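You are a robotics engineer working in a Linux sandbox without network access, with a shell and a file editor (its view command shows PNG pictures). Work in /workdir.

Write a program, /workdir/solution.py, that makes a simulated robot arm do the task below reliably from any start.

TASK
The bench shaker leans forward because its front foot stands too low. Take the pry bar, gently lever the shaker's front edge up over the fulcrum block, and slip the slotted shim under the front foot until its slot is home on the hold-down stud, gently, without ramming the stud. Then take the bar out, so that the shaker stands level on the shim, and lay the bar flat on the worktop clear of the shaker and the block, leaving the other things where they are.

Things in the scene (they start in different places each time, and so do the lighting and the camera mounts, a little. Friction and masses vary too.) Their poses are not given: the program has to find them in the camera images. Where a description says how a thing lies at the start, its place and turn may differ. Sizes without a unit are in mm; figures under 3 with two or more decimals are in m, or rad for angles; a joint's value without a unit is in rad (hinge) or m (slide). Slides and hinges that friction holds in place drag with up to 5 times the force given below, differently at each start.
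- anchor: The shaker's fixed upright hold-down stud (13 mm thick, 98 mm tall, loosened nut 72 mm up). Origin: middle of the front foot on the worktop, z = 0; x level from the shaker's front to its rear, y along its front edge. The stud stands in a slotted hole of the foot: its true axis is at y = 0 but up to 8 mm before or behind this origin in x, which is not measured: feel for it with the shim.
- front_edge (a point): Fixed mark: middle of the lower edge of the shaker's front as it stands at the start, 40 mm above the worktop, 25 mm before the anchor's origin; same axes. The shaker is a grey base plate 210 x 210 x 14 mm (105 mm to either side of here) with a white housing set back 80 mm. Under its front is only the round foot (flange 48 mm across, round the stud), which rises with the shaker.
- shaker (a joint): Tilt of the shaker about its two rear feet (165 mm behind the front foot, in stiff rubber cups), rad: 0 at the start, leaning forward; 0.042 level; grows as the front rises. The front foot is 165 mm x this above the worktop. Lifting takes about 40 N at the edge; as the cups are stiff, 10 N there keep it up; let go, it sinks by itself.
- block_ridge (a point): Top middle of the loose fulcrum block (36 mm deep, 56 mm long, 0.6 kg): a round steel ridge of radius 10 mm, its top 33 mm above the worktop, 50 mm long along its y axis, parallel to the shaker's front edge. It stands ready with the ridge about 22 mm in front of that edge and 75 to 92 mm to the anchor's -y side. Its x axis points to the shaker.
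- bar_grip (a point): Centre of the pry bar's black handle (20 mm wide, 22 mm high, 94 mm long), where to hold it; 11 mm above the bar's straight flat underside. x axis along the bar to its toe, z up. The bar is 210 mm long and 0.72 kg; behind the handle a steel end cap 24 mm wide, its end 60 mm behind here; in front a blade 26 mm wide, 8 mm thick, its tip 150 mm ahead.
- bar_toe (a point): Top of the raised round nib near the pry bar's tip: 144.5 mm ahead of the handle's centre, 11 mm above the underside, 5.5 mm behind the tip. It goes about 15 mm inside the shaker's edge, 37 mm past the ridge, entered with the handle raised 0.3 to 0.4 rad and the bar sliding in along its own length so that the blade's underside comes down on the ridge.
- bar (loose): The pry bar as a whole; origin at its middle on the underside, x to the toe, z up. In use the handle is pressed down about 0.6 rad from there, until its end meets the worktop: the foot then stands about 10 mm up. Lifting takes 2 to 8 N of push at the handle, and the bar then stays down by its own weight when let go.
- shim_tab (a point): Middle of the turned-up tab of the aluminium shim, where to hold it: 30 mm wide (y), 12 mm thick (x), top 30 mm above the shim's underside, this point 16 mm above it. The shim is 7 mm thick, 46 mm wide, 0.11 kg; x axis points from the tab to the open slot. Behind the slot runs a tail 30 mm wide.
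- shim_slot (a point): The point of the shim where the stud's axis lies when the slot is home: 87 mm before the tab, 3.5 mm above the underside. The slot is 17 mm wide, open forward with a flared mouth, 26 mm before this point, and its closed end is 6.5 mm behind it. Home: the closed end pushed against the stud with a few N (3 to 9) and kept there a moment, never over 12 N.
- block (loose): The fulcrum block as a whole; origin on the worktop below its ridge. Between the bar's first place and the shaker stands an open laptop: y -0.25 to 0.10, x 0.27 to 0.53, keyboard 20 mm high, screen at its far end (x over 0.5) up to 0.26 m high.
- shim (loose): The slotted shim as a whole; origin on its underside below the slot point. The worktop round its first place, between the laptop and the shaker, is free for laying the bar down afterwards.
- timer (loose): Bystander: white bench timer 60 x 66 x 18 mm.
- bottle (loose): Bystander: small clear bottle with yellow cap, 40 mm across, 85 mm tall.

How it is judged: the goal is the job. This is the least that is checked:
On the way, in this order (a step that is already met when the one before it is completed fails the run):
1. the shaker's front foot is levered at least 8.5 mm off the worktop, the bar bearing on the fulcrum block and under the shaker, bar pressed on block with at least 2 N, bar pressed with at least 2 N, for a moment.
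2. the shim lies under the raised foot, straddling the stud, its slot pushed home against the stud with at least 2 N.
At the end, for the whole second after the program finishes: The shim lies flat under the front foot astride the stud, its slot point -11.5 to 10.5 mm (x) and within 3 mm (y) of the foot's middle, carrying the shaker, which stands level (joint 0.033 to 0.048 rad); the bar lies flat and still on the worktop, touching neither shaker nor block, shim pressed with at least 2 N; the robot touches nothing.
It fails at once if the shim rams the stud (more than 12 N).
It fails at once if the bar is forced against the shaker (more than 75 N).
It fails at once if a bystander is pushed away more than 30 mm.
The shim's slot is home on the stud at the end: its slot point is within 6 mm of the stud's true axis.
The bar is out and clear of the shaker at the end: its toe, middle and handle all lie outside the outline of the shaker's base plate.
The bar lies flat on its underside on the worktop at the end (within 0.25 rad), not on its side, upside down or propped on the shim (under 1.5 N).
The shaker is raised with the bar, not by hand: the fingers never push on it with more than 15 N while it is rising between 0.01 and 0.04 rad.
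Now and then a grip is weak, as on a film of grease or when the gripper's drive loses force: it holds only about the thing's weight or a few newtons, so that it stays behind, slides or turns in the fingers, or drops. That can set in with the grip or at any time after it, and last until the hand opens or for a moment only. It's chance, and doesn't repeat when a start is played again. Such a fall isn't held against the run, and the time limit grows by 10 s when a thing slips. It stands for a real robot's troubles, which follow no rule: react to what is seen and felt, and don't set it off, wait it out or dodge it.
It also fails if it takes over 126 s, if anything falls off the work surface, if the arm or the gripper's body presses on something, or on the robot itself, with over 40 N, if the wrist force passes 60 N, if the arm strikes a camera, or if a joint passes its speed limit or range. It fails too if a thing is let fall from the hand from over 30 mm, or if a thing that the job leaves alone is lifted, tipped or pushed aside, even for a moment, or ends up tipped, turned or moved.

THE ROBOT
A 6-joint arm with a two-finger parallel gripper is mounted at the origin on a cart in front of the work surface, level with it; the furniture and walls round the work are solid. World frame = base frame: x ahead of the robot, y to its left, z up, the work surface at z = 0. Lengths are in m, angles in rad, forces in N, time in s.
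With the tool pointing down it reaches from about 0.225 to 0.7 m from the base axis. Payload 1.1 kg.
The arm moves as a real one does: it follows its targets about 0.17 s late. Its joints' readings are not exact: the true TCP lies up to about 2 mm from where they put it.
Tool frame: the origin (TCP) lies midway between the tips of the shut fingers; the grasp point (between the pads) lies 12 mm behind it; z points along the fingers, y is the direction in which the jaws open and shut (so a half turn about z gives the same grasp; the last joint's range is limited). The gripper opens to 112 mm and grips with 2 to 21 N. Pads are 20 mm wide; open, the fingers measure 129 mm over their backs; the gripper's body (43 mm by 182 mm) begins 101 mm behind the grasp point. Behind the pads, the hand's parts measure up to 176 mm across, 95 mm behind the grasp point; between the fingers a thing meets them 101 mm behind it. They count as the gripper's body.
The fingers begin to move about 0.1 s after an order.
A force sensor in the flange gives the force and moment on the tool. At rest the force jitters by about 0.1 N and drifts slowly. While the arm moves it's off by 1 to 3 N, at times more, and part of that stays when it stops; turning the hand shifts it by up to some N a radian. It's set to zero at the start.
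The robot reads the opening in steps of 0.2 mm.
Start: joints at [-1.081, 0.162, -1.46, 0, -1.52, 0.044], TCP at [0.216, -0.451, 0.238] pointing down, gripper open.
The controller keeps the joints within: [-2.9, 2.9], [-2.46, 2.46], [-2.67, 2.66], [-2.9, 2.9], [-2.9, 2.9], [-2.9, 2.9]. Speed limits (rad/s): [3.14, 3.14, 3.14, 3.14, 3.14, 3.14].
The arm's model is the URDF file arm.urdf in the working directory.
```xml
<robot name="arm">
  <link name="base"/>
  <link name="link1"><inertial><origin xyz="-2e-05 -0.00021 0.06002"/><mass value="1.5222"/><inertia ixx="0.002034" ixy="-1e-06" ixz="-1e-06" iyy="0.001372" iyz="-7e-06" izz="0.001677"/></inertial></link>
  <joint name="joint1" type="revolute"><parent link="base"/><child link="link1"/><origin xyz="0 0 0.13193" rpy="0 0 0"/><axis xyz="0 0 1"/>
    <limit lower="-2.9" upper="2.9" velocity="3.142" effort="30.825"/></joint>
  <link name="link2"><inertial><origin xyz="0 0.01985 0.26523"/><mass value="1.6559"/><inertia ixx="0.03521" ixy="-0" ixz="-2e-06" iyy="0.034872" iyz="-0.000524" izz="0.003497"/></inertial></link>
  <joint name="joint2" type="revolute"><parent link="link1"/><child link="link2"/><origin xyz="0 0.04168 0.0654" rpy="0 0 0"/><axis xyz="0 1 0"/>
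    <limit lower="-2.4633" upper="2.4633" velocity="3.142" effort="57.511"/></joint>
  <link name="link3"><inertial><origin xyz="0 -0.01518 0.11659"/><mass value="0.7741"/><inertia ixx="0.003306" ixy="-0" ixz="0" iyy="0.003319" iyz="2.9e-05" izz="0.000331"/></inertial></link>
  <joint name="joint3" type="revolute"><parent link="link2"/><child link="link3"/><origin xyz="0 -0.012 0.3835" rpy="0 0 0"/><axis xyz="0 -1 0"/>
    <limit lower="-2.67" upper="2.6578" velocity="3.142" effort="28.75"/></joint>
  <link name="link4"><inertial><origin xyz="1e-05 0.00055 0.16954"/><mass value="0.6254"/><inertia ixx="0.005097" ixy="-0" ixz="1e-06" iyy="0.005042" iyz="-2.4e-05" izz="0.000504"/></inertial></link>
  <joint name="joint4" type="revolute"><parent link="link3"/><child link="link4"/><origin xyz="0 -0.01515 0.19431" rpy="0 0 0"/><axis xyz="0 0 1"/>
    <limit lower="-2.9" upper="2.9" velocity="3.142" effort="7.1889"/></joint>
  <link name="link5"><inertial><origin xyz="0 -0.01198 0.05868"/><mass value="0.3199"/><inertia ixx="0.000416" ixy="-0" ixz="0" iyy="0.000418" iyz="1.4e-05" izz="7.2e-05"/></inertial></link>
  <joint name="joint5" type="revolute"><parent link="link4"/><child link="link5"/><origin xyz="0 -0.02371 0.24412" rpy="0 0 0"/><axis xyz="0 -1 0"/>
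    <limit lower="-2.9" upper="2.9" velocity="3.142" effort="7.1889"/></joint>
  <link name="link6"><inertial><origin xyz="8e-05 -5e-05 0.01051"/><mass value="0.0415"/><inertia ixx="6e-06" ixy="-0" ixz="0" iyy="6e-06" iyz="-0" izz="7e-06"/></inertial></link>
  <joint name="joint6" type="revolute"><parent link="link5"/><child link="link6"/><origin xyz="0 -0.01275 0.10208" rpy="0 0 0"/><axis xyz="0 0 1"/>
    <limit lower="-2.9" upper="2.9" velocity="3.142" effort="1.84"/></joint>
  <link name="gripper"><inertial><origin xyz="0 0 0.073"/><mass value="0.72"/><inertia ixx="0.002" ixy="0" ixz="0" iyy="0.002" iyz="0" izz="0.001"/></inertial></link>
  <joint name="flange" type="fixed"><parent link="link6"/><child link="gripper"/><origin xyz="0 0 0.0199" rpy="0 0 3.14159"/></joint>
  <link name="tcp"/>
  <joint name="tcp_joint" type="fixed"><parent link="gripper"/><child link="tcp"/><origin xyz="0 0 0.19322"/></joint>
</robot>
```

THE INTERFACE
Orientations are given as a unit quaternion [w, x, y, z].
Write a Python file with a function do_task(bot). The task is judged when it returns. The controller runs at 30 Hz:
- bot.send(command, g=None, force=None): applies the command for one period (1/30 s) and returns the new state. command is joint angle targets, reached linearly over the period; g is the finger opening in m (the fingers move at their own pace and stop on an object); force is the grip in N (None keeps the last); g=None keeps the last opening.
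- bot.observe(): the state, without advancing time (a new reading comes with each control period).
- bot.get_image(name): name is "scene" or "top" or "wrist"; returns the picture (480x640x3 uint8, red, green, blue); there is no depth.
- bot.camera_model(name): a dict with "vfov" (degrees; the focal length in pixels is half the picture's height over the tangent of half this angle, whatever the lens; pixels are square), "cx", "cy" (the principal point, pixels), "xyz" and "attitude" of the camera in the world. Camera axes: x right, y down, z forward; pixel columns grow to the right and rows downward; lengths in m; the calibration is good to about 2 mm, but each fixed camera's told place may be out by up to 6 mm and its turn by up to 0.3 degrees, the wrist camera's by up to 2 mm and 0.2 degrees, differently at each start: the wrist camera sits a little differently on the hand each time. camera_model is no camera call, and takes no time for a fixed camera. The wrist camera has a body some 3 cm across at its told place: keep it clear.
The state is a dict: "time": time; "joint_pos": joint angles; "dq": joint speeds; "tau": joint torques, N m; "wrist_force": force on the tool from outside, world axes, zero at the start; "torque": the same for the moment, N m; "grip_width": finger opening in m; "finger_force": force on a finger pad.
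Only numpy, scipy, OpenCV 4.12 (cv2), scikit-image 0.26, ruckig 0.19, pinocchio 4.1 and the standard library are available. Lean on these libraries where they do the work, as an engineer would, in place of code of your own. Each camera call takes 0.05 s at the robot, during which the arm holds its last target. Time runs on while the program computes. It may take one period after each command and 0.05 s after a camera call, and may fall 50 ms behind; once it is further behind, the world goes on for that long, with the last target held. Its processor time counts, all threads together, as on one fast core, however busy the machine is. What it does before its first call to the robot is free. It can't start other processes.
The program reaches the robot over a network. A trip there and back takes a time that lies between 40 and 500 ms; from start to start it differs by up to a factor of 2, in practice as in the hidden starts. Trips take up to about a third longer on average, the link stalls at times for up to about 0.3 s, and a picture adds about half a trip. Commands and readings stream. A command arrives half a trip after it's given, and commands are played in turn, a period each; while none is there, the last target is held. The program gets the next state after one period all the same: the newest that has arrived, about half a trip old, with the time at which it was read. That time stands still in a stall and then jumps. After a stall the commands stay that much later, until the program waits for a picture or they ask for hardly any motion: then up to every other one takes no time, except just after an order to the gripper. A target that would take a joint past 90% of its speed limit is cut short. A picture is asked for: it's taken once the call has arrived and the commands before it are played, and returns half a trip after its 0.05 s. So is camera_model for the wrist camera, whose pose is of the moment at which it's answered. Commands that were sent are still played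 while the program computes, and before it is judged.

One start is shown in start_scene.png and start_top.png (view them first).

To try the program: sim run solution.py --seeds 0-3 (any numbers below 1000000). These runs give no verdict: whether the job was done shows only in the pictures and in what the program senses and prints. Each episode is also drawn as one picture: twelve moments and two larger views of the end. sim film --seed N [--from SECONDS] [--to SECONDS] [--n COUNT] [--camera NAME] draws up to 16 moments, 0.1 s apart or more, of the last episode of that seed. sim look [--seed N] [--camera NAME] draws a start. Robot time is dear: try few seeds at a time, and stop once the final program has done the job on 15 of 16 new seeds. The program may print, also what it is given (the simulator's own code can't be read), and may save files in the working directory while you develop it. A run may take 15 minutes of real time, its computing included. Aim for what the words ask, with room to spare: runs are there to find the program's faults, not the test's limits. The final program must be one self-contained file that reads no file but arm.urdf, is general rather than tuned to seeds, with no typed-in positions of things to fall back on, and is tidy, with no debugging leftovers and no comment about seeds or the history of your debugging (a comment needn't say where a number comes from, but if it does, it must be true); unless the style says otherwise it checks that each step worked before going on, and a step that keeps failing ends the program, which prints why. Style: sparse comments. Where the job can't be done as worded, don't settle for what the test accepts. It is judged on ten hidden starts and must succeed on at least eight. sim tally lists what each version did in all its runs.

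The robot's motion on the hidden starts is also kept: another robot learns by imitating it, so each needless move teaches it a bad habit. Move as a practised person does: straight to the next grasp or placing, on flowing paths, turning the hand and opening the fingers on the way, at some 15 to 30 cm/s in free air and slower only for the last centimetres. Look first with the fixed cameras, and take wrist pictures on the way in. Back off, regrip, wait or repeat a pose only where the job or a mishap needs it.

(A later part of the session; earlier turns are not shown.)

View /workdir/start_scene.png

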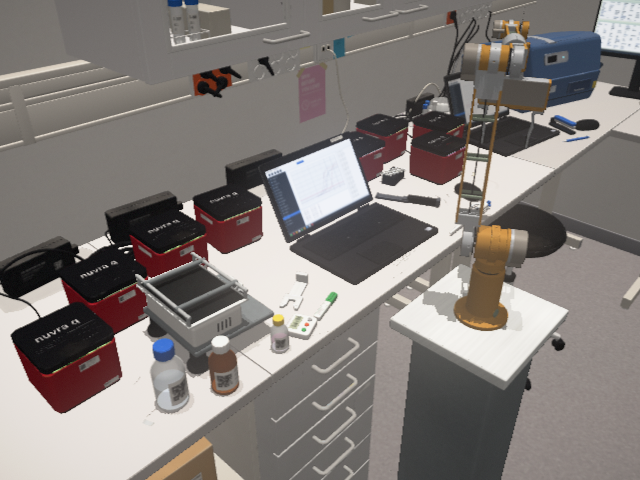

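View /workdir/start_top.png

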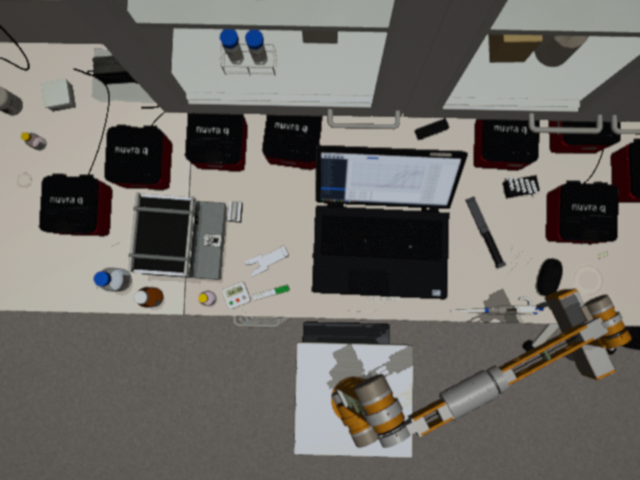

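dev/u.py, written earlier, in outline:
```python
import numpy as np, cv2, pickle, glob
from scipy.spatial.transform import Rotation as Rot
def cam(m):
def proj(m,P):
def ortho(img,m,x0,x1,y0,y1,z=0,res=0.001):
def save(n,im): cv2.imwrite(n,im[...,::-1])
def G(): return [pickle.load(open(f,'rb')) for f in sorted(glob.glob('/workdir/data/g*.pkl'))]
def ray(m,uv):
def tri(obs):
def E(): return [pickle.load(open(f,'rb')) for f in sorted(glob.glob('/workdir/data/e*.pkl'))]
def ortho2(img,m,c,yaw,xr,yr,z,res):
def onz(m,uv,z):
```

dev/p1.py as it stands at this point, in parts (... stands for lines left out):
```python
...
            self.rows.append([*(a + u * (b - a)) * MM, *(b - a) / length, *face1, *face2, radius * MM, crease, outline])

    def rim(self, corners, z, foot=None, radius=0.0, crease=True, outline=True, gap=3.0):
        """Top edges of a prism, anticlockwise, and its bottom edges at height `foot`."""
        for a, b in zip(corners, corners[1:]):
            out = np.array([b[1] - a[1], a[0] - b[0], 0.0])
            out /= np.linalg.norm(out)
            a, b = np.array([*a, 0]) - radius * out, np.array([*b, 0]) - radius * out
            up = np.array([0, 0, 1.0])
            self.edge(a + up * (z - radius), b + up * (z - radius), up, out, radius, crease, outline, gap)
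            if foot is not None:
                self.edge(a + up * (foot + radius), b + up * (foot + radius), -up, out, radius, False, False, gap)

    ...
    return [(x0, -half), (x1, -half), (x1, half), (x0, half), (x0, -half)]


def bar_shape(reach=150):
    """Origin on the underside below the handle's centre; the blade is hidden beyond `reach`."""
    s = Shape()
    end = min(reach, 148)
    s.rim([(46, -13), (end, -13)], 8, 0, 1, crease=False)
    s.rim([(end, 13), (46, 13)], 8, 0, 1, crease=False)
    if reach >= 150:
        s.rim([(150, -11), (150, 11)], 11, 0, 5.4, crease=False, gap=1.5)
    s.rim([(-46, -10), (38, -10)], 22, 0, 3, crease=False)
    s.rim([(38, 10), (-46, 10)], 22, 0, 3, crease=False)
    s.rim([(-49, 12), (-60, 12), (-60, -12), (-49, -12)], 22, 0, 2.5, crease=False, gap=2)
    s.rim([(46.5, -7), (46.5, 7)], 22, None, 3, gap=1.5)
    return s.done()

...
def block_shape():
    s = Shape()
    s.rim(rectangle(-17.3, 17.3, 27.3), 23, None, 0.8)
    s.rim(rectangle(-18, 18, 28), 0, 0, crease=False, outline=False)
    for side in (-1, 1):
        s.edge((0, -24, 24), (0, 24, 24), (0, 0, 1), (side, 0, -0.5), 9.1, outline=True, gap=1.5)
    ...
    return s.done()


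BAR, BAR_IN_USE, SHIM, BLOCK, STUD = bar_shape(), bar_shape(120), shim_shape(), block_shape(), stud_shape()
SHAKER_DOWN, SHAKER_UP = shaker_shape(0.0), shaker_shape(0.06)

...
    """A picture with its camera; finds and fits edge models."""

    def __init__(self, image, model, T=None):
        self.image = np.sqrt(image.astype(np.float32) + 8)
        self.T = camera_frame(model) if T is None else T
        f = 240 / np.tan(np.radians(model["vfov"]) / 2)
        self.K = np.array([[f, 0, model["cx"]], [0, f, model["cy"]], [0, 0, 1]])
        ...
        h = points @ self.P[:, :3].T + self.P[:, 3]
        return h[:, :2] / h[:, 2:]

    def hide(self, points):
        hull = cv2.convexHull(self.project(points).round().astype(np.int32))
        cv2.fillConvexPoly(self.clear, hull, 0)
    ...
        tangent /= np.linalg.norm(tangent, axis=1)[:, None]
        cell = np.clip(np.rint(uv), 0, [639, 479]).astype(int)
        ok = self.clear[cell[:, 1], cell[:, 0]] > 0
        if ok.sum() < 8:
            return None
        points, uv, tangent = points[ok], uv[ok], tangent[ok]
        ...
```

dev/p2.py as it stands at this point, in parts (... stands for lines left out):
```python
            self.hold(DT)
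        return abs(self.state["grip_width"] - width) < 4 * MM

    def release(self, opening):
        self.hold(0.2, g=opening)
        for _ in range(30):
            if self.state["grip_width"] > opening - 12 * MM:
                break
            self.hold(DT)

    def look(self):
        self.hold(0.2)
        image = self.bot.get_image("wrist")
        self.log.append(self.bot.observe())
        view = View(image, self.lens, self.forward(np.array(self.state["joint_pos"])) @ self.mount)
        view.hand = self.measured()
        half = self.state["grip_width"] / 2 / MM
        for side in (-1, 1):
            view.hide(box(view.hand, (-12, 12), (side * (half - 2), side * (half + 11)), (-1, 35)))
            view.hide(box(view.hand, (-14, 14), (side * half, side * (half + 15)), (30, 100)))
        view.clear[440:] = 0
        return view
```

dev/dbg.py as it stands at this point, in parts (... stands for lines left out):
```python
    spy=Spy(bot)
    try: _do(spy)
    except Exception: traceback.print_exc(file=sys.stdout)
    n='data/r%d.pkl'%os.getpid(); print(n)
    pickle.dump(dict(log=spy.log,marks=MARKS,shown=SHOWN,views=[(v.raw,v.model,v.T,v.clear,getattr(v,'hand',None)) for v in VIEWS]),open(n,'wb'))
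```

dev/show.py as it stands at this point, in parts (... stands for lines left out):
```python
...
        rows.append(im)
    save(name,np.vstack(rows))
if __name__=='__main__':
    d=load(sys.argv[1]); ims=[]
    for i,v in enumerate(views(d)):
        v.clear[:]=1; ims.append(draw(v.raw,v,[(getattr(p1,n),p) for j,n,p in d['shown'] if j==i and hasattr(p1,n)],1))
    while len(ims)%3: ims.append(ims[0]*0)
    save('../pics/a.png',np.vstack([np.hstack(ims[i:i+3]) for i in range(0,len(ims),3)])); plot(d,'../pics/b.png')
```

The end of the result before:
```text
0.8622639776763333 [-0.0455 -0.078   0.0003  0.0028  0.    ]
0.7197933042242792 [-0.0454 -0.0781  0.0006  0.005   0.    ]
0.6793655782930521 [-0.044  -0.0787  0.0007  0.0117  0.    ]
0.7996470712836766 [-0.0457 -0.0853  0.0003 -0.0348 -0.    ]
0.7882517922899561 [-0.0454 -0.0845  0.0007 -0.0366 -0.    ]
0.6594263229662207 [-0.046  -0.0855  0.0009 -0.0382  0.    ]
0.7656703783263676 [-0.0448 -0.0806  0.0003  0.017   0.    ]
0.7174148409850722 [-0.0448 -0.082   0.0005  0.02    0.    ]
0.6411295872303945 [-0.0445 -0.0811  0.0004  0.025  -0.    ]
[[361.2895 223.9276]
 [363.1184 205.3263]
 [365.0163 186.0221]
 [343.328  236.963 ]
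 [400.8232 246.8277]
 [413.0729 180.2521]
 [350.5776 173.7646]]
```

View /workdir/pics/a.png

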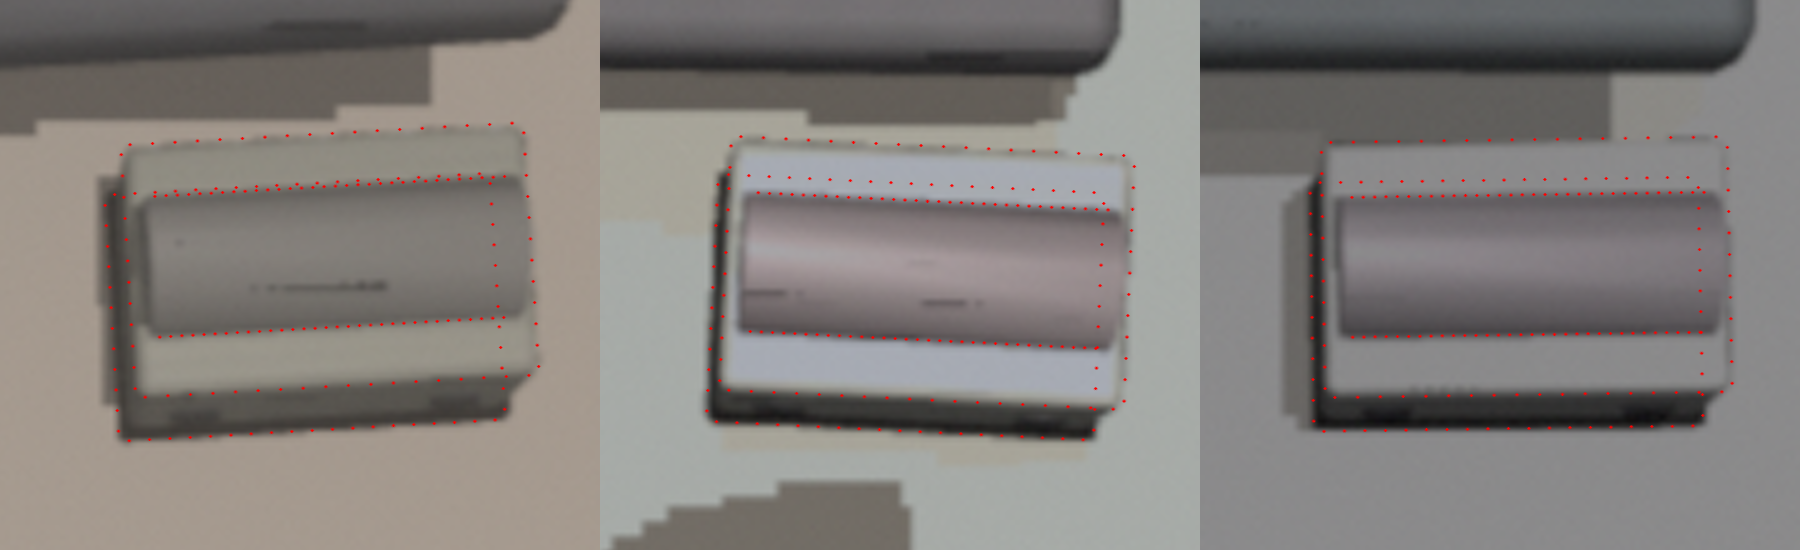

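```bash
cd /workdir/dev; python3 - <<'E'
s=open('p1.py').read()
s=s.replace('''        """Top edges of a prism, anticlockwise, and its bottom edges at height `foot`."""''','''        """A prism's top edges at height z and bottom edges at height `foot`; corners run anticlockwise."""''')
s=s.replace('''            self.edge(a + up * (z - radius), b + up * (z - radius), up, out, radius, crease, outline, gap)
''','''            if z is not None:
                self.edge(a + up * (z - radius), b + up * (z - radius), up, out, radius, crease, outline, gap)
''')
s=s.replace("s.rim(rectangle(-18, 18, 28), 0, 0, crease=False, outline=False)","s.rim(rectangle(-18, 18, 28), None, 0)")
s=s.replace('''        self.image = np.sqrt(image.astype(np.float32) + 8)
''','''        self.rgb = image
        self.image = np.sqrt(image.astype(np.float32) + 8)
''')
s=s.replace("if ok.sum() < 8:","if ok.mean() < 0.3:")
s=s.replace('''    def hide(self, points):''','''    def on_plane(self, pixels, z):
        rays = np.c_[pixels, np.ones(len(pixels))] @ np.linalg.inv(self.K).T @ self.T[:3, :3].T
        return self.T[:3, 3] + rays * ((z - self.T[2, 3]) / rays[:, 2:])

    def hide(self, points):''')
s=s.replace("BAR, BAR_IN_USE, SHIM, BLOCK, STUD = bar_shape(), bar_shape(120), shim_shape(), block_shape(), stud_shape()","BAR, SHIM, BLOCK, STUD = bar_shape(), shim_shape(), block_shape(), stud_shape()")
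s=s.replace('''def bar_shape(reach=150):
    """Origin on the underside below the handle's centre; the blade is hidden beyond `reach`."""
    s = Shape()
    end = min(reach, 148)
    s.rim([(46, -13), (end, -13)], 8, 0, 1, crease=False)
    s.rim([(end, 13), (46, 13)], 8, 0, 1, crease=False)
    if reach >= 150:
        s.rim(''','''def bar_shape():
    """Origin on the underside below the handle's centre."""
    s = Shape()
    s.rim([(46, -13), (148, -13)], 8, 0, 1, crease=False)
    s.rim([(148, 13), (46, 13)], 8, 0, 1, crease=False)
    s.rim(''')
s=s.replace("s.rim([(46.5, -7), (46.5, 7)], 22, None, 3, gap=1.5)","s.rim([(46.5, -7), (46.5, 7)], 22, None, 3, gap=1)")
open('p1.py','w').write(s)
s=open('p2.py').read()
s=s.replace('''    def release(self, opening):
        self.hold(0.2, g=opening)
        for _ in range(30):
            if self.state["grip_width"] > opening - 12 * MM:
                break
            self.hold(DT)

''','')
s=s.replace("    def look(self):\n        self.hold(0.2)","    def look(self):\n        self.hold(0.1)")
s=s.replace("        view.hand = self.measured()\n","        hand = self.measured()\n").replace("box(view.hand","box(hand")
open('p2.py','w').write(s)
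E
cat > p3.py <<'E'


FAST, BRISK, SLOW = 0.25, 0.14, 0.04
OPENING, GRIP_FORCE = 0.05, 21.0
BAR_WIDTH, TAB_WIDTH = 0.020, 0.030
# Hand poses in the thing's frame. Leaning back brings the far end into the wrist camera's view.
BAR_HOLD = np.array([0.020, 0, 0.0055, 0, -0.25])
BAR_HOLD_UPRIGHT = np.array([0.018, 0, 0.0055, 0, 0])
SHIM_HOLD = np.array([-0.084, 0, 0.007, 0, -0.25])
# Prior spreads for View.fit.
FLAT = [0.01, 0.01, 1e-5, 0.1, 1e-5]
NEARLY_FLAT = [0.01, 0.01, 0.001, 0.1, 1e-5]
STANDING = [0.01, 0.01, 0.003, 0.1, 1e-5]
LOOSE = [0.01, 0.01, 0.004, 0.1, 0.06]
WIDE = (8, 6, 4, 3, 2)

LAPTOP_SIDE, LAPTOP_HINGE, LAPTOP_HEIGHT = (-0.25, 0.10), 0.5, 0.02
TOE, ENTRY_PITCH, PRESSED_PITCH = 0.1445, 0.4, -0.2
RIDGE_RADIUS, RIDGE_AXIS = 0.010, 0.023
MOUTH = -0.041


def survey(top):
    """Rough poses of the bar and the shaker's anchor in the top picture."""
    world = np.zeros(5)

    def ranked(shape, tones, ys, yaws, **options):
        fits = [top.fit(shape, p, FLAT, (2, 2), 0.4)
                for _, p in top.search(shape, world, (0.22, 0.65), ys, yaws, count=12, **options)]
        return sorted(((s + likeness(top, tones, p), p) for s, p in fits), key=lambda f: -f[0])

    bar_score, bar = ranked(BAR, BAR_TONES, (-0.65, 0.65), span(np.pi, 0.07), step=0.004, faint=0.4, stride=3)[0]
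    shakers = ranked(SHAKER_DOWN, SHAKER_TONES, (LAPTOP_SIDE[1], 0.65), np.pi / 2 + span(0.6, 0.04), step=0.003, faint=0.3)
    shaker_score, anchor = max(shakers[:3], key=lambda f: f[0] + 0.5 * top.search(
        BLOCK, f[1], (-0.048, -0.044), (-0.094, -0.072), [0], faint=0.3, count=1)[0][0])
    if bar_score < 1.2 or shaker_score < 1.2:
        raise Failure("the top camera does not show the " + ("bar" if bar_score < 1.2 else "shaker"))
    return bar, anchor


def find_timer(view):
    """The timer's pose from its green and orange buttons, 19 mm apart, or None."""
    hue, saturation, value = cv2.split(cv2.cvtColor(view.rgb, cv2.COLOR_RGB2HSV))
    pixel = view.T[2, 3] / view.K[0, 0]
    spots = []
    for low, high in ((45, 85), (0, 16)):
        mask = (hue >= low) & (hue <= high) & (saturation > 100) & (value > 35)
        _, _, stats, centres = cv2.connectedComponentsWithStats(mask.astype(np.uint8))
        size = np.sqrt(stats[:, cv2.CC_STAT_AREA]) * pixel
        spots.append(view.on_plane(centres[(size > 5 * MM) & (size < 16 * MM)], 0.019))
    pairs = [(abs(np.linalg.norm(o - g) - 0.019), g, o) for g in spots[0] for o in spots[1]]
    error, green, orange = min(pairs, key=lambda p: p[0], default=(1, None, None))
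    if error > 3 * MM:
        return None
    return shifted([*orange[:2], 0, np.arctan2(*(orange - green)[1::-1]), 0], y=0.0145)


def gap_to(points, pose, xs, ys):
    """Level distance from points to a rectangle (mm) in the frame `pose`; negative inside."""
    p = apply(np.linalg.inv(frame(pose)), points)[..., :2] / MM
    d = np.maximum([xs[0], ys[0]] - p, p - [xs[1], ys[1]])
    return MM * (np.linalg.norm(np.maximum(d, 0), axis=-1) + np.minimum(d.max(-1), 0))


class Job:
    def __init__(self, bot):
        self.top = View(bot.get_image("top"), bot.camera_model("top"))
        self.arm = Arm(bot)
        self.bar, self.anchor = survey(self.top)
        self.top_anchor = self.anchor
        self.timer = find_timer(self.top)
        self.block = self.stud = self.view = None
        self.hold = self.width = None
        self.bar_lost = False

    def run(self):
        self.persist("raising the shaker", self.raise_shaker)
        self.persist("seating the shim", self.seat_shim)
        self.persist("laying the bar down", self.stow_bar)

    def persist(self, name, step):
        for _ in range(4):
            try:
                return step()
            except Mishap as mishap:
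                print(f"{self.arm.state['time']:.1f} s, {name}: {mishap}")
                self.let_go()
        raise Failure(f"{name} keeps failing")

    # Holding things

    def take(self, thing, hold, width):
        grasp = shifted(thing, *hold)
        self.arm.move([(raised(grasp, 0.035), 0.18), (grasp, 0.07)], g=OPENING)
        gripped = self.arm.grip(width, GRIP_FORCE)
        hand = self.arm.measured()
        self.hold, self.width = relative(thing, hand), width
        if not gripped or hand[2] > grasp[2] + 5 * MM:
            raise Mishap("the grasp missed")

    def held(self):
        return pose_of(frame(self.arm.measured()) @ np.linalg.inv(frame(self.hold)))

    def slipping(self):
        return self.arm.state["grip_width"] < self.width - 4 * MM or self.arm.mean("finger_force", 4) < 0.4 * GRIP_FORCE

    def carry(self, legs, until=None, blend=0.5):
        """Move the held thing through (pose, speed) legs."""
        return self.work([(shifted(p, *self.hold), speed) for p, speed in legs], until, blend)

    def work(self, legs, until=None, blend=0.5):
        """Move the hand while watching the grip."""
        slips = []

        def stop():
            if self.slipping():
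                slips.append(self.held())
            return bool(slips) or (until is not None and until())

        stopped = self.arm.move(legs, stop, blend)
        if slips:
            if self.width == BAR_WIDTH:
                self.bar = slips[0]
            raise Mishap("the grip gave way")
        return stopped

    def open_hand(self):
        self.arm.hold(0.15, g=OPENING)
        self.hold = self.width = None

    def let_go(self):
        """After a mishap: set down whatever is still held, and free the hand."""
        arm = self.arm
        if self.width == BAR_WIDTH:
            self.bar_lost = True
            arm.hold(0.3)
            if abs(arm.state["grip_width"] - BAR_WIDTH) < 4 * MM:
                self.bar = self.held()
                if not self.on_block(self.bar):
                    ends = apply(frame(self.bar), [(-0.06, 0, 0), (0.15, 0, 0)])[:, 1]
                    over_laptop = ends.max() > LAPTOP_SIDE[0] - 0.02 and ends.min() < LAPTOP_SIDE[1] + 0.04
                    self.bar[[2, 4]] = LAPTOP_HEIGHT * over_laptop + MM, 0
                    arm.move([(shifted(self.bar, *self.hold), 0.08)])
                    arm.hold(0.2)
        if self.hold is not None:
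            arm.move([(arm.measured(), BRISK)], blend=0.2)
            self.open_hand()
            arm.move([(raised(arm.pose, max(0.07 - arm.pose[2], 0.02)), BRISK)])
        self.view = None

    # The bar on the block

    def on_ridge(self, pitch, past, gap=0.0):
        """The bar's pose with its toe `past` the line where the blade meets the ridge."""
        return shifted(shifted(self.block, z=RIDGE_AXIS, pitch=pitch), past - TOE, 0, RIDGE_RADIUS + gap)

    def past_ridge(self, bar):
        return TOE - apply(np.linalg.inv(frame(bar)), raised(self.block, RIDGE_AXIS)[:3])[0]

    def on_block(self, bar):
        if self.block is None:
            return False
        x, y, z = apply(np.linalg.inv(frame(bar)), raised(self.block, RIDGE_AXIS)[:3])
        return 0.05 < x < 0.155 and abs(y) < 0.03 and -0.025 < z < 0 and abs(wrap(bar[3] - self.block[3])) < 0.4

    def rolled(self, pitch):
        """The working pose at this pitch: the blade rolls on the ridge without sliding."""
        reach = np.clip(-relative(self.anchor, self.block)[0] - 0.0065, 0.038, 0.046)
        return self.on_ridge(pitch, reach - RIDGE_RADIUS * (pitch - PRESSED_PITCH))

    # Looking

    def hide_shaker(self, view):
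        view.hide(box(self.anchor, (-27, 190), (-107, 107), (40, 66)))

    def note_timer(self, view):
        timer = find_timer(view)
        if timer is not None:
            self.timer = timer

    def see_block(self, view):
        score, block = view.locate(BLOCK, self.anchor, (-0.06, -0.038), (-0.102, -0.066), span(0.12, 0.03), NEARLY_FLAT)
        if score > 0.45:
            self.block = np.r_[block[:2], self.anchor[2], block[3:]]
        return score > 0.45

    def see_bar_on_block(self, view):
        fits = []
        for pitch in (PRESSED_PITCH, -0.05, 0.1):
            base = self.on_ridge(pitch, 0.036)
            fits.append(view.locate(BAR, base, (-0.036, 0.024), (-0.016, 0.016), span(0.15, 0.03), LOOSE, count=2))
        return max(fits, key=lambda f: f[0])

    def find_bar(self):
        """Look down on the bar's last known place and find it, also after a fall."""
        arm, guess = self.arm, np.r_[self.bar[:2], 0, self.bar[3], 0]
        arm.move([(shifted(guess, 0.01, 0, 0.12 if self.bar_lost else 0.09, 0, -0.25), FAST)], g=OPENING)
        view = arm.look()
        if not self.bar_lost:
            score, bar = view.locate(BAR, guess, (-0.03, 0.03), (-0.03, 0.03), span(0.09, 0.03), STANDING)
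        else:
            fits = []
            if self.block is not None:
                self.hide_shaker(view)
                self.see_block(view)
                fits.append(self.see_bar_on_block(view))
            for z in (0, LAPTOP_HEIGHT / 2, LAPTOP_HEIGHT):
                fits.append(view.locate(BAR, raised(guess, z), (-0.07, 0.07), (-0.08, 0.08), span(0.7, 0.035), LOOSE))
            bar = max(fits, key=lambda f: f[0])[1]
            for _ in range(3):
                score, bar = view.fit(BAR, bar, LOOSE)
        if score < 0.5:
            self.bar_lost = True
            raise Mishap("the bar is not in sight")
        if not self.on_block(bar) and abs(bar[2]) < 5 * MM and abs(bar[4]) < 0.04:
            bar[[2, 4]] = 0
        self.bar, self.bar_lost = bar, False

    def inspect(self):
        """Look over the shaker's front; returns the height of its foot."""
        arm = self.arm
        legs = [(shifted(self.anchor, -0.118, 0.02, 0.115, 0, -0.28), FAST)]
        if arm.pose[2] < 0.06:
            legs.insert(0, (np.r_[arm.pose[:2], 0.075, arm.pose[3:]], BRISK))
        arm.move(legs, g=OPENING)
        view = self.view = arm.look()
        fits = [view.fit(SHAKER_UP, raised(self.anchor, dz), [0.003, 0.003, 0.01, 0.02, 1e-5], WIDE) for dz in (0, -0.005, -0.01)]
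        score, shaker = max(fits, key=lambda f: f[0])
        if score < 0.5:
            raise Mishap("the shaker is not in sight")
        foot = 0.010 + 0.9 * (shaker[2] - self.anchor[2])
        if foot > 0.007:
            self.anchor = np.r_[shaker[:2], self.anchor[2], shaker[3:]]
            score, stud = view.locate(STUD, self.anchor, (-0.011, 0.011), (0, 0), [0], [0.01, 0.001, 0.0005, 1e-5, 1e-5],
                                      step=MM, stride=1)
            self.stud = relative(self.anchor, stud)[0] if score > 0.7 else None
        self.note_timer(view)
        self.hide_shaker(view)
        return foot

    # Step 1

    def raise_shaker(self):
        self.find_bar()
        engaged = self.on_block(self.bar) and self.past_ridge(self.bar) > 0.024
        self.take(self.bar, BAR_HOLD_UPRIGHT if self.on_block(self.bar) else BAR_HOLD, BAR_WIDTH)
        if not engaged:
            self.bring_bar()
            self.enter()
        elif relative(self.rolled(self.bar[4]), self.bar)[0] < -3 * MM:
            self.carry([(self.rolled(p), 0.06) for p in np.linspace(self.bar[4], 0.25, 8)], blend=0.35)
        self.press()
        foot = self.inspect()
        if foot < 0.008:
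            self.bar_lost = True
            raise Mishap(f"the foot is only {foot / MM:.1f} mm up")

    def bring_bar(self):
        """Carry the bar low over the keyboard, short of the screen, and sight the block past its blade."""
        sight = shifted(self.anchor, -0.195, -0.038, 0.075, 0, -0.35 - self.hold[4])
        clear = np.r_[self.bar[:2], max(self.bar[2] + 0.03, 0.05), self.bar[3], 0]
        if self.on_block(self.bar):
            legs = [(shifted(self.bar, -0.02, 0, 0.01), SLOW), (shifted(clear, -0.02, 0, 0.02), BRISK)]
        else:
            if clear[1] < LAPTOP_SIDE[0]:
                clear[0] = min(clear[0], LAPTOP_HINGE - 0.125)
            legs = [(raised(self.bar, 0.012), 0.06), (clear, BRISK)]
        middle = np.array([LAPTOP_HINGE - 0.105, np.mean(LAPTOP_SIDE), 0.055, sight[3] - 0.5, 0])
        if clear[1] < middle[1] - 0.05:
            legs.append((middle, FAST))
        self.carry(legs + [(sight, FAST)])

        view = self.arm.look()
        self.bar = self.held()
        fits = [view.fit(BAR, shifted(self.bar, z=dz, pitch=turn), [0.005, 0.003, 0.003, 0.02, 0.05], WIDE)
                for dz, turn in ((0, 0), (-0.006, 0), (0, 0.15), (0, -0.15))]
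        score, bar = max(fits, key=lambda f: f[0] - 0.03 * (f is not fits[0]))
        if score < 0.6 or self.slipping():
            raise Mishap("the bar has moved in the fingers")
        self.hold = relative(bar, self.arm.measured())
        self.note_timer(view)
        view.hide(box(bar, (-60, 153), (-14, 14), (0, 11)))
        score, anchor = view.locate(SHAKER_DOWN, np.r_[self.anchor[:2], 0, self.anchor[3:]], (-0.028, 0.028), (-0.024, 0.024),
                                    span(0.075, 0.015), STANDING, count=6)
        if score < 0.5:
            raise Mishap("the shaker is not in sight")
        self.anchor = anchor
        if not self.see_block(view):
            raise Mishap("the block is not in sight")

    def enter(self):
        self.carry([(self.on_ridge(0.3, -0.010, 0.022), BRISK), (self.on_ridge(ENTRY_PITCH, 0, 0.004), 0.07),
                    (self.on_ridge(ENTRY_PITCH, 0.013), SLOW), (self.rolled(ENTRY_PITCH), SLOW)], blend=0.35)

    def press(self):
        """Press until the handle's end meets the worktop. The arm yields under load, so the target leads by up to 2 cm."""
        arm = self.arm

        def hand(pitch, lead):
            pose = raised(shifted(self.rolled(pitch), *self.hold), -lead)
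            # The handle turns between the pads; leaning further would lower the gripper's body onto its neighbours.
            pose[4] = max(pose[4], -0.17)
            return pose

        bottom = hand(PRESSED_PITCH, 0)[2]
        start = pose_of(frame(arm.pose) @ np.linalg.inv(frame(self.hold)))[4]
        legs = [(hand(p, np.interp(-p, [-0.2, 0], [0, 0.008])), 0.08 if p > 0.15 else 0.03)
                for p in np.linspace(start, PRESSED_PITCH, 25)]
        heights = []

        def down():
            heights.append((arm.state["time"], arm.measured()[2]))
            now, z = heights[-1]
            before = np.interp(now - 0.25, *np.transpose(heights))
            return z < bottom - 4 * MM or (z < bottom + 3 * MM and before - z < 0.5 * MM and now - heights[0][0] > 0.5)

        self.work(legs + [(hand(PRESSED_PITCH, 0.022), 0.012)], down, 0.35)
        self.bar = self.rolled(PRESSED_PITCH)
        arm.move([(np.r_[arm.pose[:2], arm.measured()[2] - 5 * MM, arm.pose[3:]], 0.1)], blend=0.2)
        self.open_hand()

    # Step 2

    def seat_shim(self):
        if self.view is None and self.inspect() < 0.0075:
            self.bar_lost = True
            self.persist("raising the shaker again", self.raise_shaker)
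        view, self.view = self.view, None
        view.hide(box(self.block, (-20, 20), (-30, 30), (0, 30)))
        view.hide(box(self.bar, (-62, 150), (-16, 16), (0, 24)))
        score, shim = view.locate(SHIM, self.anchor, (-0.2, 0.03), (-0.05, 0.16), span(1.2, 0.04), NEARLY_FLAT, faint=0.08, count=10)
        if score < 0.5:
            raise Mishap("the shim is not in sight")
        shim[2] = 0
        self.take(shim, SHIM_HOLD, TAB_WIDTH)
        x, y, _, turn, _ = relative(self.slot(0), shim)
        if np.hypot(x, y) > 0.030 or abs(y * np.cos(turn) - x * np.sin(turn)) > 0.008:
            turn = self.line_up(shim)
        self.push_home(turn)
        self.open_hand()
        self.check_shim()

    def slot(self, depth, turn=0.0, z=0.5 * MM):
        """The shim's pose with its slot point `depth` past the stud, coming in at the angle `turn`."""
        stud = shifted(np.r_[self.anchor[:2], z, self.anchor[3:]], self.stud or 0.0, yaw=turn)
        return shifted(stud, depth)

    def room(self, start, end):
        """Least distance between the timer and the tab with the fingers on it, on the way between two shim poses."""
        if self.timer is None:
            return np.inf
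        outline = MM * np.array([(x, y, 0) for x in (-99, -86, -72) for y in (-25, -12, 0, 12, 25)])
        start, end = (shifted(p, *SHIM_HOLD[:2]) for p in (start, end))
        points = [apply(frame(shifted(p, -SHIM_HOLD[0])), outline) for p in np.linspace(start, end, 8)]
        return gap_to(np.array(points), self.timer, (-33, 33), (-30, 30)).min()

    def line_up(self, shim):
        """Bring the slot's mouth before the stud, slantwise if the timer is in the way; returns the slant."""
        mouth = MOUTH if self.stud is not None else MOUTH - 0.008
        turn = max(np.arange(0, -0.9, -0.05), key=lambda t: 0.002 * t + min(
            0.007, self.room(shim, self.slot(mouth, t)), self.room(self.slot(mouth, t), self.slot(-0.01, t)) + 0.002))
        goal = self.slot(mouth, turn, 1.5 * MM)
        legs = [(raised(shim, 2 * MM), SLOW)]
        if np.linalg.norm(shifted(shim, SHIM_HOLD[0])[:2] - self.slot(0)[:2]) < 0.135:
            # Draw the tab back first so that the prongs swing clear of the stud.
            slant = np.clip(wrap(shim[3] - goal[3]), -0.5, 0.5)
            legs.append((shifted(shifted(goal, SHIM_HOLD[0], yaw=slant), -SHIM_HOLD[0]), BRISK))
        self.carry(legs + [(goal, BRISK if len(legs) == 1 else 0.1)], blend=0.4)

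        view = self.arm.look()
        self.hide_shaker(view)
        view.hide(box(self.anchor, (-25, 25), (-25, 25), (8, 18)))
        expected = raised(self.held(), self.anchor[2])
        score, seen = view.locate(SHIM, expected, (-0.012, 0.012), (-0.004, 0.004), span(0.04, 0.02),
                                  [0.005, 0.003, 0.001, 0.02, 0.01], step=MM, faint=0.08, count=3)
        if score < 0.45 or abs(relative(expected, seen)[0]) > 0.007:
            raise Mishap("the shim has moved in the fingers")
        self.hold = relative(np.r_[seen[:2], expected[2] - self.anchor[2], seen[3], expected[4]], self.arm.measured())
        return turn

    def push_home(self, turn):
        """Slide in, creep the last millimetres until the stud is felt, then keep 4 to 7 N on it."""
        arm = self.arm
        doubt = 0.006 if self.stud is not None else 0.014
        final = max(np.linspace(0, turn, 12), key=lambda t: -0.002 * abs(t) + min(
            0.002, self.room(self.slot(-doubt, t), self.slot(-doubt, t))))
        axis = frame(self.slot(0, final))[:3, 0]
        depth = relative(self.slot(0, turn), self.held())[0]
        legs = [(self.slot(max(depth, -0.032), turn), 0.03), (self.slot(max(depth, -doubt), turn), 0.03)]
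        if abs(turn - final) > 0.02:
            legs += [(self.slot(max(depth, -doubt), t), 0.06) for t in np.linspace(turn, final, 8)[1:]]
        rest = idle = arm.mean("wrist_force")

        def push():
            return (idle - arm.mean("wrist_force", 3)) @ axis

        def touched():
            nonlocal idle
            at = relative(self.slot(0, final), self.held())
            if at[0] < 0.002 - doubt or abs(at[3]) > 0.03:
                idle = arm.mean("wrist_force", 8)
                if (rest - arm.mean("wrist_force", 3)) @ frame(self.held())[:3, 0] > 5 + 3 * abs(turn - at[3]):
                    raise Mishap("the shim is stuck short of the stud")
                return False
            return push() > 2.0

        if not self.carry(legs + [(self.slot(doubt + 0.002, final), 0.003)], touched, 0.3):
            raise Mishap("the stud was not felt")
        depth, steady = relative(self.slot(0, final), self.held())[0] + MM, 0
        for _ in range(round(4 / DT)):
            force = push()
            depth += DT * (0.0015 * (force < 4) - 0.004 * (force > 7))
            arm.step(shifted(self.slot(depth, final), *self.hold))
            steady = steady + 1 if 3.3 < force < 9 else 0
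            if steady >= 15:
                return
        raise Mishap("the shim would not take a steady push")

    def check_shim(self):
        """On the way to the bar's handle, see that the shim has stayed home and how the bar lies."""
        arm = self.arm
        arm.move([(raised(arm.pose, 0.06), BRISK), (raised(shifted(self.bar, *BAR_HOLD_UPRIGHT), 0.06), FAST)])
        view = arm.look()
        self.hide_shaker(view)
        score, bar = view.fit(BAR, self.bar, [0.004, 0.003, 0.002, 0.03, 0.02], WIDE)
        self.bar, self.bar_lost = (bar, False) if score > 0.6 else (self.bar, True)
        view.hide(box(self.anchor, (-25, 25), (-25, 25), (8, 18)))
        home = raised(self.slot(0, 0, 0), self.anchor[2])
        score, shim = view.locate(SHIM, home, (-0.03, 0.012), (-0.006, 0.006), span(0.3, 0.03), NEARLY_FLAT, faint=0.08)
        if score > 0.65 and self.stud is not None and relative(home, shim)[0] < -0.0045:
            raise Mishap("the shim is not home")

    # Step 3

    def resting_place(self):
        """The nearest pose on the worktop with room for the bar, the fingers and the gripper's body."""
        step, size = 0.004, (110, 130)
        image, _ = self.top.rectified(self.top_anchor, 0, -0.36, -0.32, size, step)
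        tone = image.min(2) ** 2 - 8
        dark = ndimage.binary_opening(tone < 0.3 * np.percentile(tone, 80), np.ones((2, 2)))
        cells = np.stack(np.meshgrid(-0.36 + step * np.arange(size[0]), -0.32 + step * np.arange(size[1]), [0]), -1)[:, :, 0]
        cells = apply(frame(self.anchor), cells)
        keyboard = (cells[..., 0] < LAPTOP_HINGE) & (cells[..., 1] < LAPTOP_SIDE[1] + 0.05)
        tall = np.minimum(step * ndimage.distance_transform_edt(~dark | keyboard), gap_to(cells, self.anchor, (-10, 190), (-110, 110)))
        low = [step * ndimage.distance_transform_edt(~dark), gap_to(cells, self.anchor, (-25, 190), (-105, 105)),
               gap_to(cells, self.block, (-18, 18), (-28, 28)), gap_to(cells, self.slot(0), (-93, 26), (-23, 23)),
               gap_to(cells, self.anchor, (-400, 0), (105, 400))]
        if self.timer is not None:
            low.append(gap_to(cells, self.timer, (-33, 33), (-30, 30)))
        low = np.min(low, 0)
        bar = [(x, y, 0) for x in np.linspace(-60, 150, 12) for y in (-13, 13)] + [(18, -28, 0), (18, 28, 0)]
        body = [(x, y, 0) for x in (-4, 40) for y in (-91, -45, 0, 45, 91)]
        places = np.stack(np.meshgrid(np.arange(-0.28, -0.07, step), np.arange(-0.2, 0.08, step)), -1).reshape(-1, 2)
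        start = relative(self.anchor, self.on_ridge(0, -0.01))[:2]
        best = (-np.inf,)
        for yaw in span(1.8, 0.1):
            room = np.full(len(places), 0.028)
            for points, gaps in ((bar, low), (body, tall)):
                at = places[:, None] + apply(frame([0, 0, 0, yaw, 0]), MM * np.array(points))[:, :2]
                i, j = np.clip(np.rint((at + [0.36, 0.32]) / step).astype(int), 0, np.array(size) - 1).T
                room = np.minimum(room, gaps[j, i].min(0))
            merit = room - 0.02 * np.linalg.norm(places - start, axis=1) - 0.002 * abs(yaw)
            k = merit.argmax()
            best = max(best, (merit[k], room[k], *places[k], yaw))
        if best[1] < 0.005:
            raise Failure("there is no room to lay the bar down")
        return shifted(np.r_[self.anchor[:2], 0, self.anchor[3:]], best[2], best[3], 0, best[4])

    def lies_clear(self):
        points = apply(frame(self.bar), [(x, 0, 0) for x in np.linspace(-0.06, 0.15, 22)])
        gaps = (gap_to(points, self.anchor, (-25, 190), (-105, 105)), gap_to(points, self.block, (-18, 18), (-28, 28)),
                gap_to(points, self.slot(0), (-93, 26), (-23, 23)))
        return self.bar[2] == 0 and np.min(gaps) > 0.018

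    def stow_bar(self):
        arm = self.arm
        if self.bar_lost:
            self.find_bar()
            if self.lies_clear():
                return
        place = self.resting_place()
        self.take(self.bar, BAR_HOLD_UPRIGHT, BAR_WIDTH)
        if self.on_block(self.bar):
            self.block = shifted(self.block, y=relative(self.block, shifted(self.bar, TOE - 0.037))[1],
                                 yaw=wrap(self.bar[3] - self.block[3]))
            past = self.past_ridge(self.bar)
            legs = [(self.on_ridge(p, past - RIDGE_RADIUS * (p - self.bar[4])), 0.035 if p < -0.05 else 0.06)
                    for p in np.linspace(self.bar[4], 0.24, 12)[1:]]
            legs += [(self.on_ridge(0.24, 0.010, 0.003), 0.06), (self.on_ridge(0.24, -0.012, 0.010), 0.1)]
        else:
            legs = [(raised(self.bar, 0.012), 0.06), (np.r_[self.bar[:2], 0.05, self.bar[3], 0], BRISK)]
        legs += [(raised(place, 0.05), 0.2), (raised(place, 0.006), 0.1), (raised(place, -0.006), 0.02)]
        loaded = []

        def landed():
            if self.held()[2] > 0.005:
                loaded[:] = [arm.mean("wrist_force", 6)[2]]
            return bool(loaded) and self.held()[2] <= 0.005 and arm.mean("wrist_force", 3)[2] - loaded[0] > 3

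        self.carry(legs, landed, 0.4)
        self.open_hand()
        self.bar = place
        arm.move([(raised(arm.pose, 0.04), BRISK), (shifted(place, 0.02, 0, 0.1, 0, -0.1), 0.2)])
        score, bar = arm.look().locate(BAR, raised(place, self.anchor[2]), (-0.012, 0.012), (-0.012, 0.012), span(0.09, 0.03), LOOSE)
        if score < 0.5 or abs(bar[2] - self.anchor[2]) > 0.006 or abs(bar[4]) > 0.06:
            self.bar_lost = True
            raise Mishap("the bar does not lie as it was laid")


def do_task(bot):
    try:
        Job(bot).run()
        print("Done: the shim is home under the foot and the bar lies clear.")
    except Failure as failure:
        print(f"Stopped: {failure}.")
E
cat > dbg.py <<'E'


import pickle, os, sys, traceback, types
np.set_printoptions(precision=4,suppress=True,linewidth=200)
MARKS=[]; SHOWN=[]; VIEWS=[]; JOB=[]; DEPTH=[0]; NOTES=[]
FAULT=globals().get('FAULT')
def note(*a): NOTES.append(' '.join(str(x) for x in a))
def nm(s): return [k for k,x in globals().items() if x is s][0]
_vi=View.__init__
def _init(self,image,model,T=None):
    _vi(self,image,model,T); self.model=model; VIEWS.append(self)
View.__init__=_init
def _wrapv(n):
    f=getattr(View,n)
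    def g(self,shape,p,*a,**k):
        DEPTH[0]+=1; r=f(self,shape,p,*a,**k); DEPTH[0]-=1
        i=VIEWS.index(self)
        if not DEPTH[0] and i: SHOWN.append((i,nm(shape),r[1],r[0])); note('  v%d'%i,nm(shape),'%.2f'%r[0],r[1],'rel',relative(p,r[1]))
        return r
    setattr(View,n,g)
_wrapv('fit'); _wrapv('locate')
def _wrapj(n):
    f=getattr(Job,n)
    def g(self,*a,**k):
        if not JOB: JOB.append(self)
        MARKS.append((n,self.arm.state['time'])); note(n,'%.1f'%self.arm.state['time'])
        r=f(self,*a,**k)
        if r is not None: note('  ->',n,r)
        if n=='inspect': SUM['foot']=round(r*1e3,1); SUM['stud']=self.stud and round(self.stud*1e3,1); note('  timer',None if self.timer is None else relative(self.anchor,self.timer))
        if n=='line_up': SUM['turn']=round(r,2)
        if n=='push_home': SUM['home']=relative(self.slot(0),self.held())[[0,1,3]]*1e3
        return r
    setattr(Job,n,g)
SUM={}
for _n in 'find_bar take bring_bar enter press inspect line_up push_home check_shim resting_place open_hand let_go'.split(): _wrapj(_n)
class Spy:
    def __init__(s,b): s.b=b; s.log=[]; s.f=None
    def __getattr__(s,k): return getattr(s.b,k)
    def send(s,q,g=None,force=None):
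        if FAULT: g,force=FAULT(s,g,force)
        st=s.b.send(q,g=g,force=force); s.log.append((np.array(q),st)); return st
_do=do_task
def do_task(bot):
    spy=Spy(bot)
    try: _do(spy)
    except Exception: traceback.print_exc(file=sys.stdout)
    best={}
    for i,n,p,s in SHOWN:
        if s>=best.get((i,n),(0,0,0,-1))[3]: best[i,n]=(i,n,p,s)
    n='data/r%d.pkl'%os.getpid(); print(n,' '.join('%s=%s'%x for x in SUM.items())); print(' '.join('%d%s:%.2f'%(i,n[:4].lower(),s) for i,n,p,s in best.values()))
    pickle.dump(dict(log=spy.log,marks=MARKS,notes=NOTES,shown=[b[:3] for b in best.values()],views=[(v.rgb,v.model,v.T,v.clear,None) for v in VIEWS]),open(n,'wb'))
E
sed -i "s/    d=load(sys.argv\[1\]); ims=\[\]/    d=load(sys.argv[1]); ims=[]; print('\\\\n'.join(d.get('notes',[])))/" show.py
cat > mk.sh <<'E'
cd /workdir/dev; cat p1.py p2.py p3.py > ../solution.py; cat ../solution.py dbg.py > try.py
E
sh mk.sh; cat > t5.py <<'E'
from u import *
import sys,time; sys.path.insert(0,'..')
from solution import *
np.set_printoptions(precision=3,suppress=True,linewidth=200)
ims=[]
for f in sorted(glob.glob('../data/[gh]*.pkl')):
    d=pickle.load(open(f,'rb')); j=Job.__new__(Job); j.top=v=View(d['top'],d['top_m']); t=time.time()
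    j.bar,j.anchor=survey(v); j.top_anchor=a=j.anchor; j.timer=find_timer(v); j.stud=0.;j.block=None; j.see_block(v); t1=time.time()
    p=j.resting_place(); print(f[8:],a[[0,1,3]],None if j.timer is None else relative(a,j.timer)[[0,1,3]],relative(a,p)[[0,1,3]],'%.2f %.2f'%(t1-t,time.time()-t1))
    im=ortho2(d['top'],d['top_m'],a,a[3],(-.33,.04),(-.26,.18),0.01,.002)[:184,:220].copy()
    def rect(p,xs,ys,c):
        q=apply(np.linalg.inv(frame(a)),box(p,xs,ys,(0,)))[[0,1,3,2]]; cv2.polylines(im,[np.int32(np.c_[.18-q[:,1],.04-q[:,0]]/.002)],True,c)
    rect(p,(-60,150),(-13,13),(255,0,0)); rect(p,(-4,40),(-91,91),(0,0,255)); rect(a,(-93,26),(-23,23),(0,150,0))
    if j.timer is not None: rect(j.timer,(-33,33),(-30,30),(255,0,255))
    ims.append(im)
save('../pics/a.png',np.vstack([np.hstack(ims[i:i+8]) for i in range(0,32,8)]))
E
python3 t5.py
```

View /workdir/pics/a.png

```text
g0_992.pkl [0.443 0.409 1.615] [-0.064  0.175 -2.823] [-0.2   -0.044 -0.7  ] 0.34 0.23
g1_993.pkl [0.43  0.393 1.531] [-0.066  0.147 -2.692] [-0.184 -0.076 -0.7  ] 0.19 0.24
g2_996.pkl [0.42  0.349 1.52 ] [-0.026  0.139 -2.721] [-0.172 -0.068  1.2  ] 0.22 0.22
g3_994.pkl [0.428 0.38  1.579] [-0.032  0.144 -2.757] [-0.188 -0.08  -0.6  ] 0.19 0.22
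g4_1027.pkl [0.433 0.38  1.541] [-0.054  0.156 -2.892] [-0.192 -0.08   1.1  ] 0.17 0.24
g5_1024.pkl [0.423 0.383 1.524] [-0.184  0.012 -3.053] [-0.176 -0.092 -0.5  ] 0.21 0.21
g6_1030.pkl [0.437 0.381 1.561] [-0.177  0.061 -3.037] [-0.184 -0.072 -0.6  ] 0.16 0.18
g7_1033.pkl [0.428 0.363 1.543] [-0.036  0.149 -2.68 ] [-0.176 -0.076  1.2  ] 0.18 0.23
h1483.pkl [0.432 0.369 1.613] [-0.034  0.159 -2.779] [-0.192 -0.064  1.1  ] 0.18 0.21
h1485.pkl [0.461 0.388 1.547] [-0.064  0.148 -2.613] [-0.196 -0.064  1.   ] 0.17 0.23
h1491.pkl [0.429 0.358 1.532] None [-0.176 -0.072  1.2  ] 0.19 0.20
h1493.pkl [0.411 0.381 1.523] [-0.06   0.142 -2.68 ] [-0.176 -0.092 -0.6  ] 0.14 0.14
h1518.pkl [0.428 0.427 1.536] [-0.097  0.147 -2.704] [-0.204 -0.092 -0.4  ] 0.14 0.18
h1521.pkl [0.444 0.403 1.558] None [-0.196 -0.08  -0.5  ] 0.20 0.21
h1524.pkl [0.42  0.34  1.612] [ 0.002  0.148 -2.828] [-0.16   0.012 -1.4  ] 0.17 0.22
h1527.pkl [0.428 0.405 1.525] [-0.083  0.126 -2.509] [-0.196 -0.084 -0.5  ] 0.18 0.23
h1550.pkl [0.429 0.335 1.561] [-0.007  0.152 -3.023] [-0.168  0.016 -1.3  ] 0.17 0.18
h1553.pkl [0.439 0.379 1.492] [-0.035  0.144 -2.508] [-0.184 -0.084  1.2  ] 0.15 0.17
h1556.pkl [0.43  0.411 1.571] None [-0.2  -0.08 -0.5 ] 0.14 0.18
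h1559.pkl [0.431 0.436 1.53 ] None [-0.208 -0.076 -0.5  ] 0.15 0.18
h1583.pkl [0.428 0.376 1.569] [-0.028  0.152 -2.51 ] [-0.2   -0.084  1.1  ] 0.18 0.18
h1586.pkl [0.435 0.383 1.523] [-0.052  0.152 -2.691] [-0.168 -0.08  -0.7  ] 0.14 0.18
h1589.pkl [0.427 0.335 1.58 ] [ 0.009  0.147 -2.719] [-0.164  0.012 -1.4  ] 0.16 0.21
h1592.pkl [0.438 0.372 1.529] None [-0.188 -0.072  1.1  ] 0.16 0.18
h1615.pkl [0.427 0.397 1.566] [-0.061  0.158 -2.796] [-0.188 -0.072 -0.6  ] 0.15 0.20
h1619.pkl [0.416 0.344 1.535] [-0.022  0.146 -2.693] [-0.172 -0.076  1.3  ] 0.15 0.21
h1622.pkl [0.436 0.386 1.534] [-0.071  0.124 -2.678] [-0.176 -0.064 -0.7  ] 0.14 0.17
h1625.pkl [0.442 0.383 1.558] [-0.06   0.164 -2.77 ] [-0.176 -0.06  -0.8  ] 0.15 0.21
h1649.pkl [0.427 0.404 1.53 ] [-0.186  0.03  -2.96 ] [-0.192 -0.092 -0.4  ] 0.15 0.18
h1652.pkl [0.418 0.399 1.552] [-0.105  0.093 -2.74 ] [-0.192 -0.092 -0.5  ] 0.14 0.17
h1655.pkl [0.418 0.343 1.565] [-0.154  0.026  3.067] [-0.148 -0.088 -0.7  ] 0.15 0.17
h1658.pkl [0.446 0.366 1.566] [-0.034  0.163 -2.742] [-0.184  0.008 -1.6  ] 0.18 0.17
```

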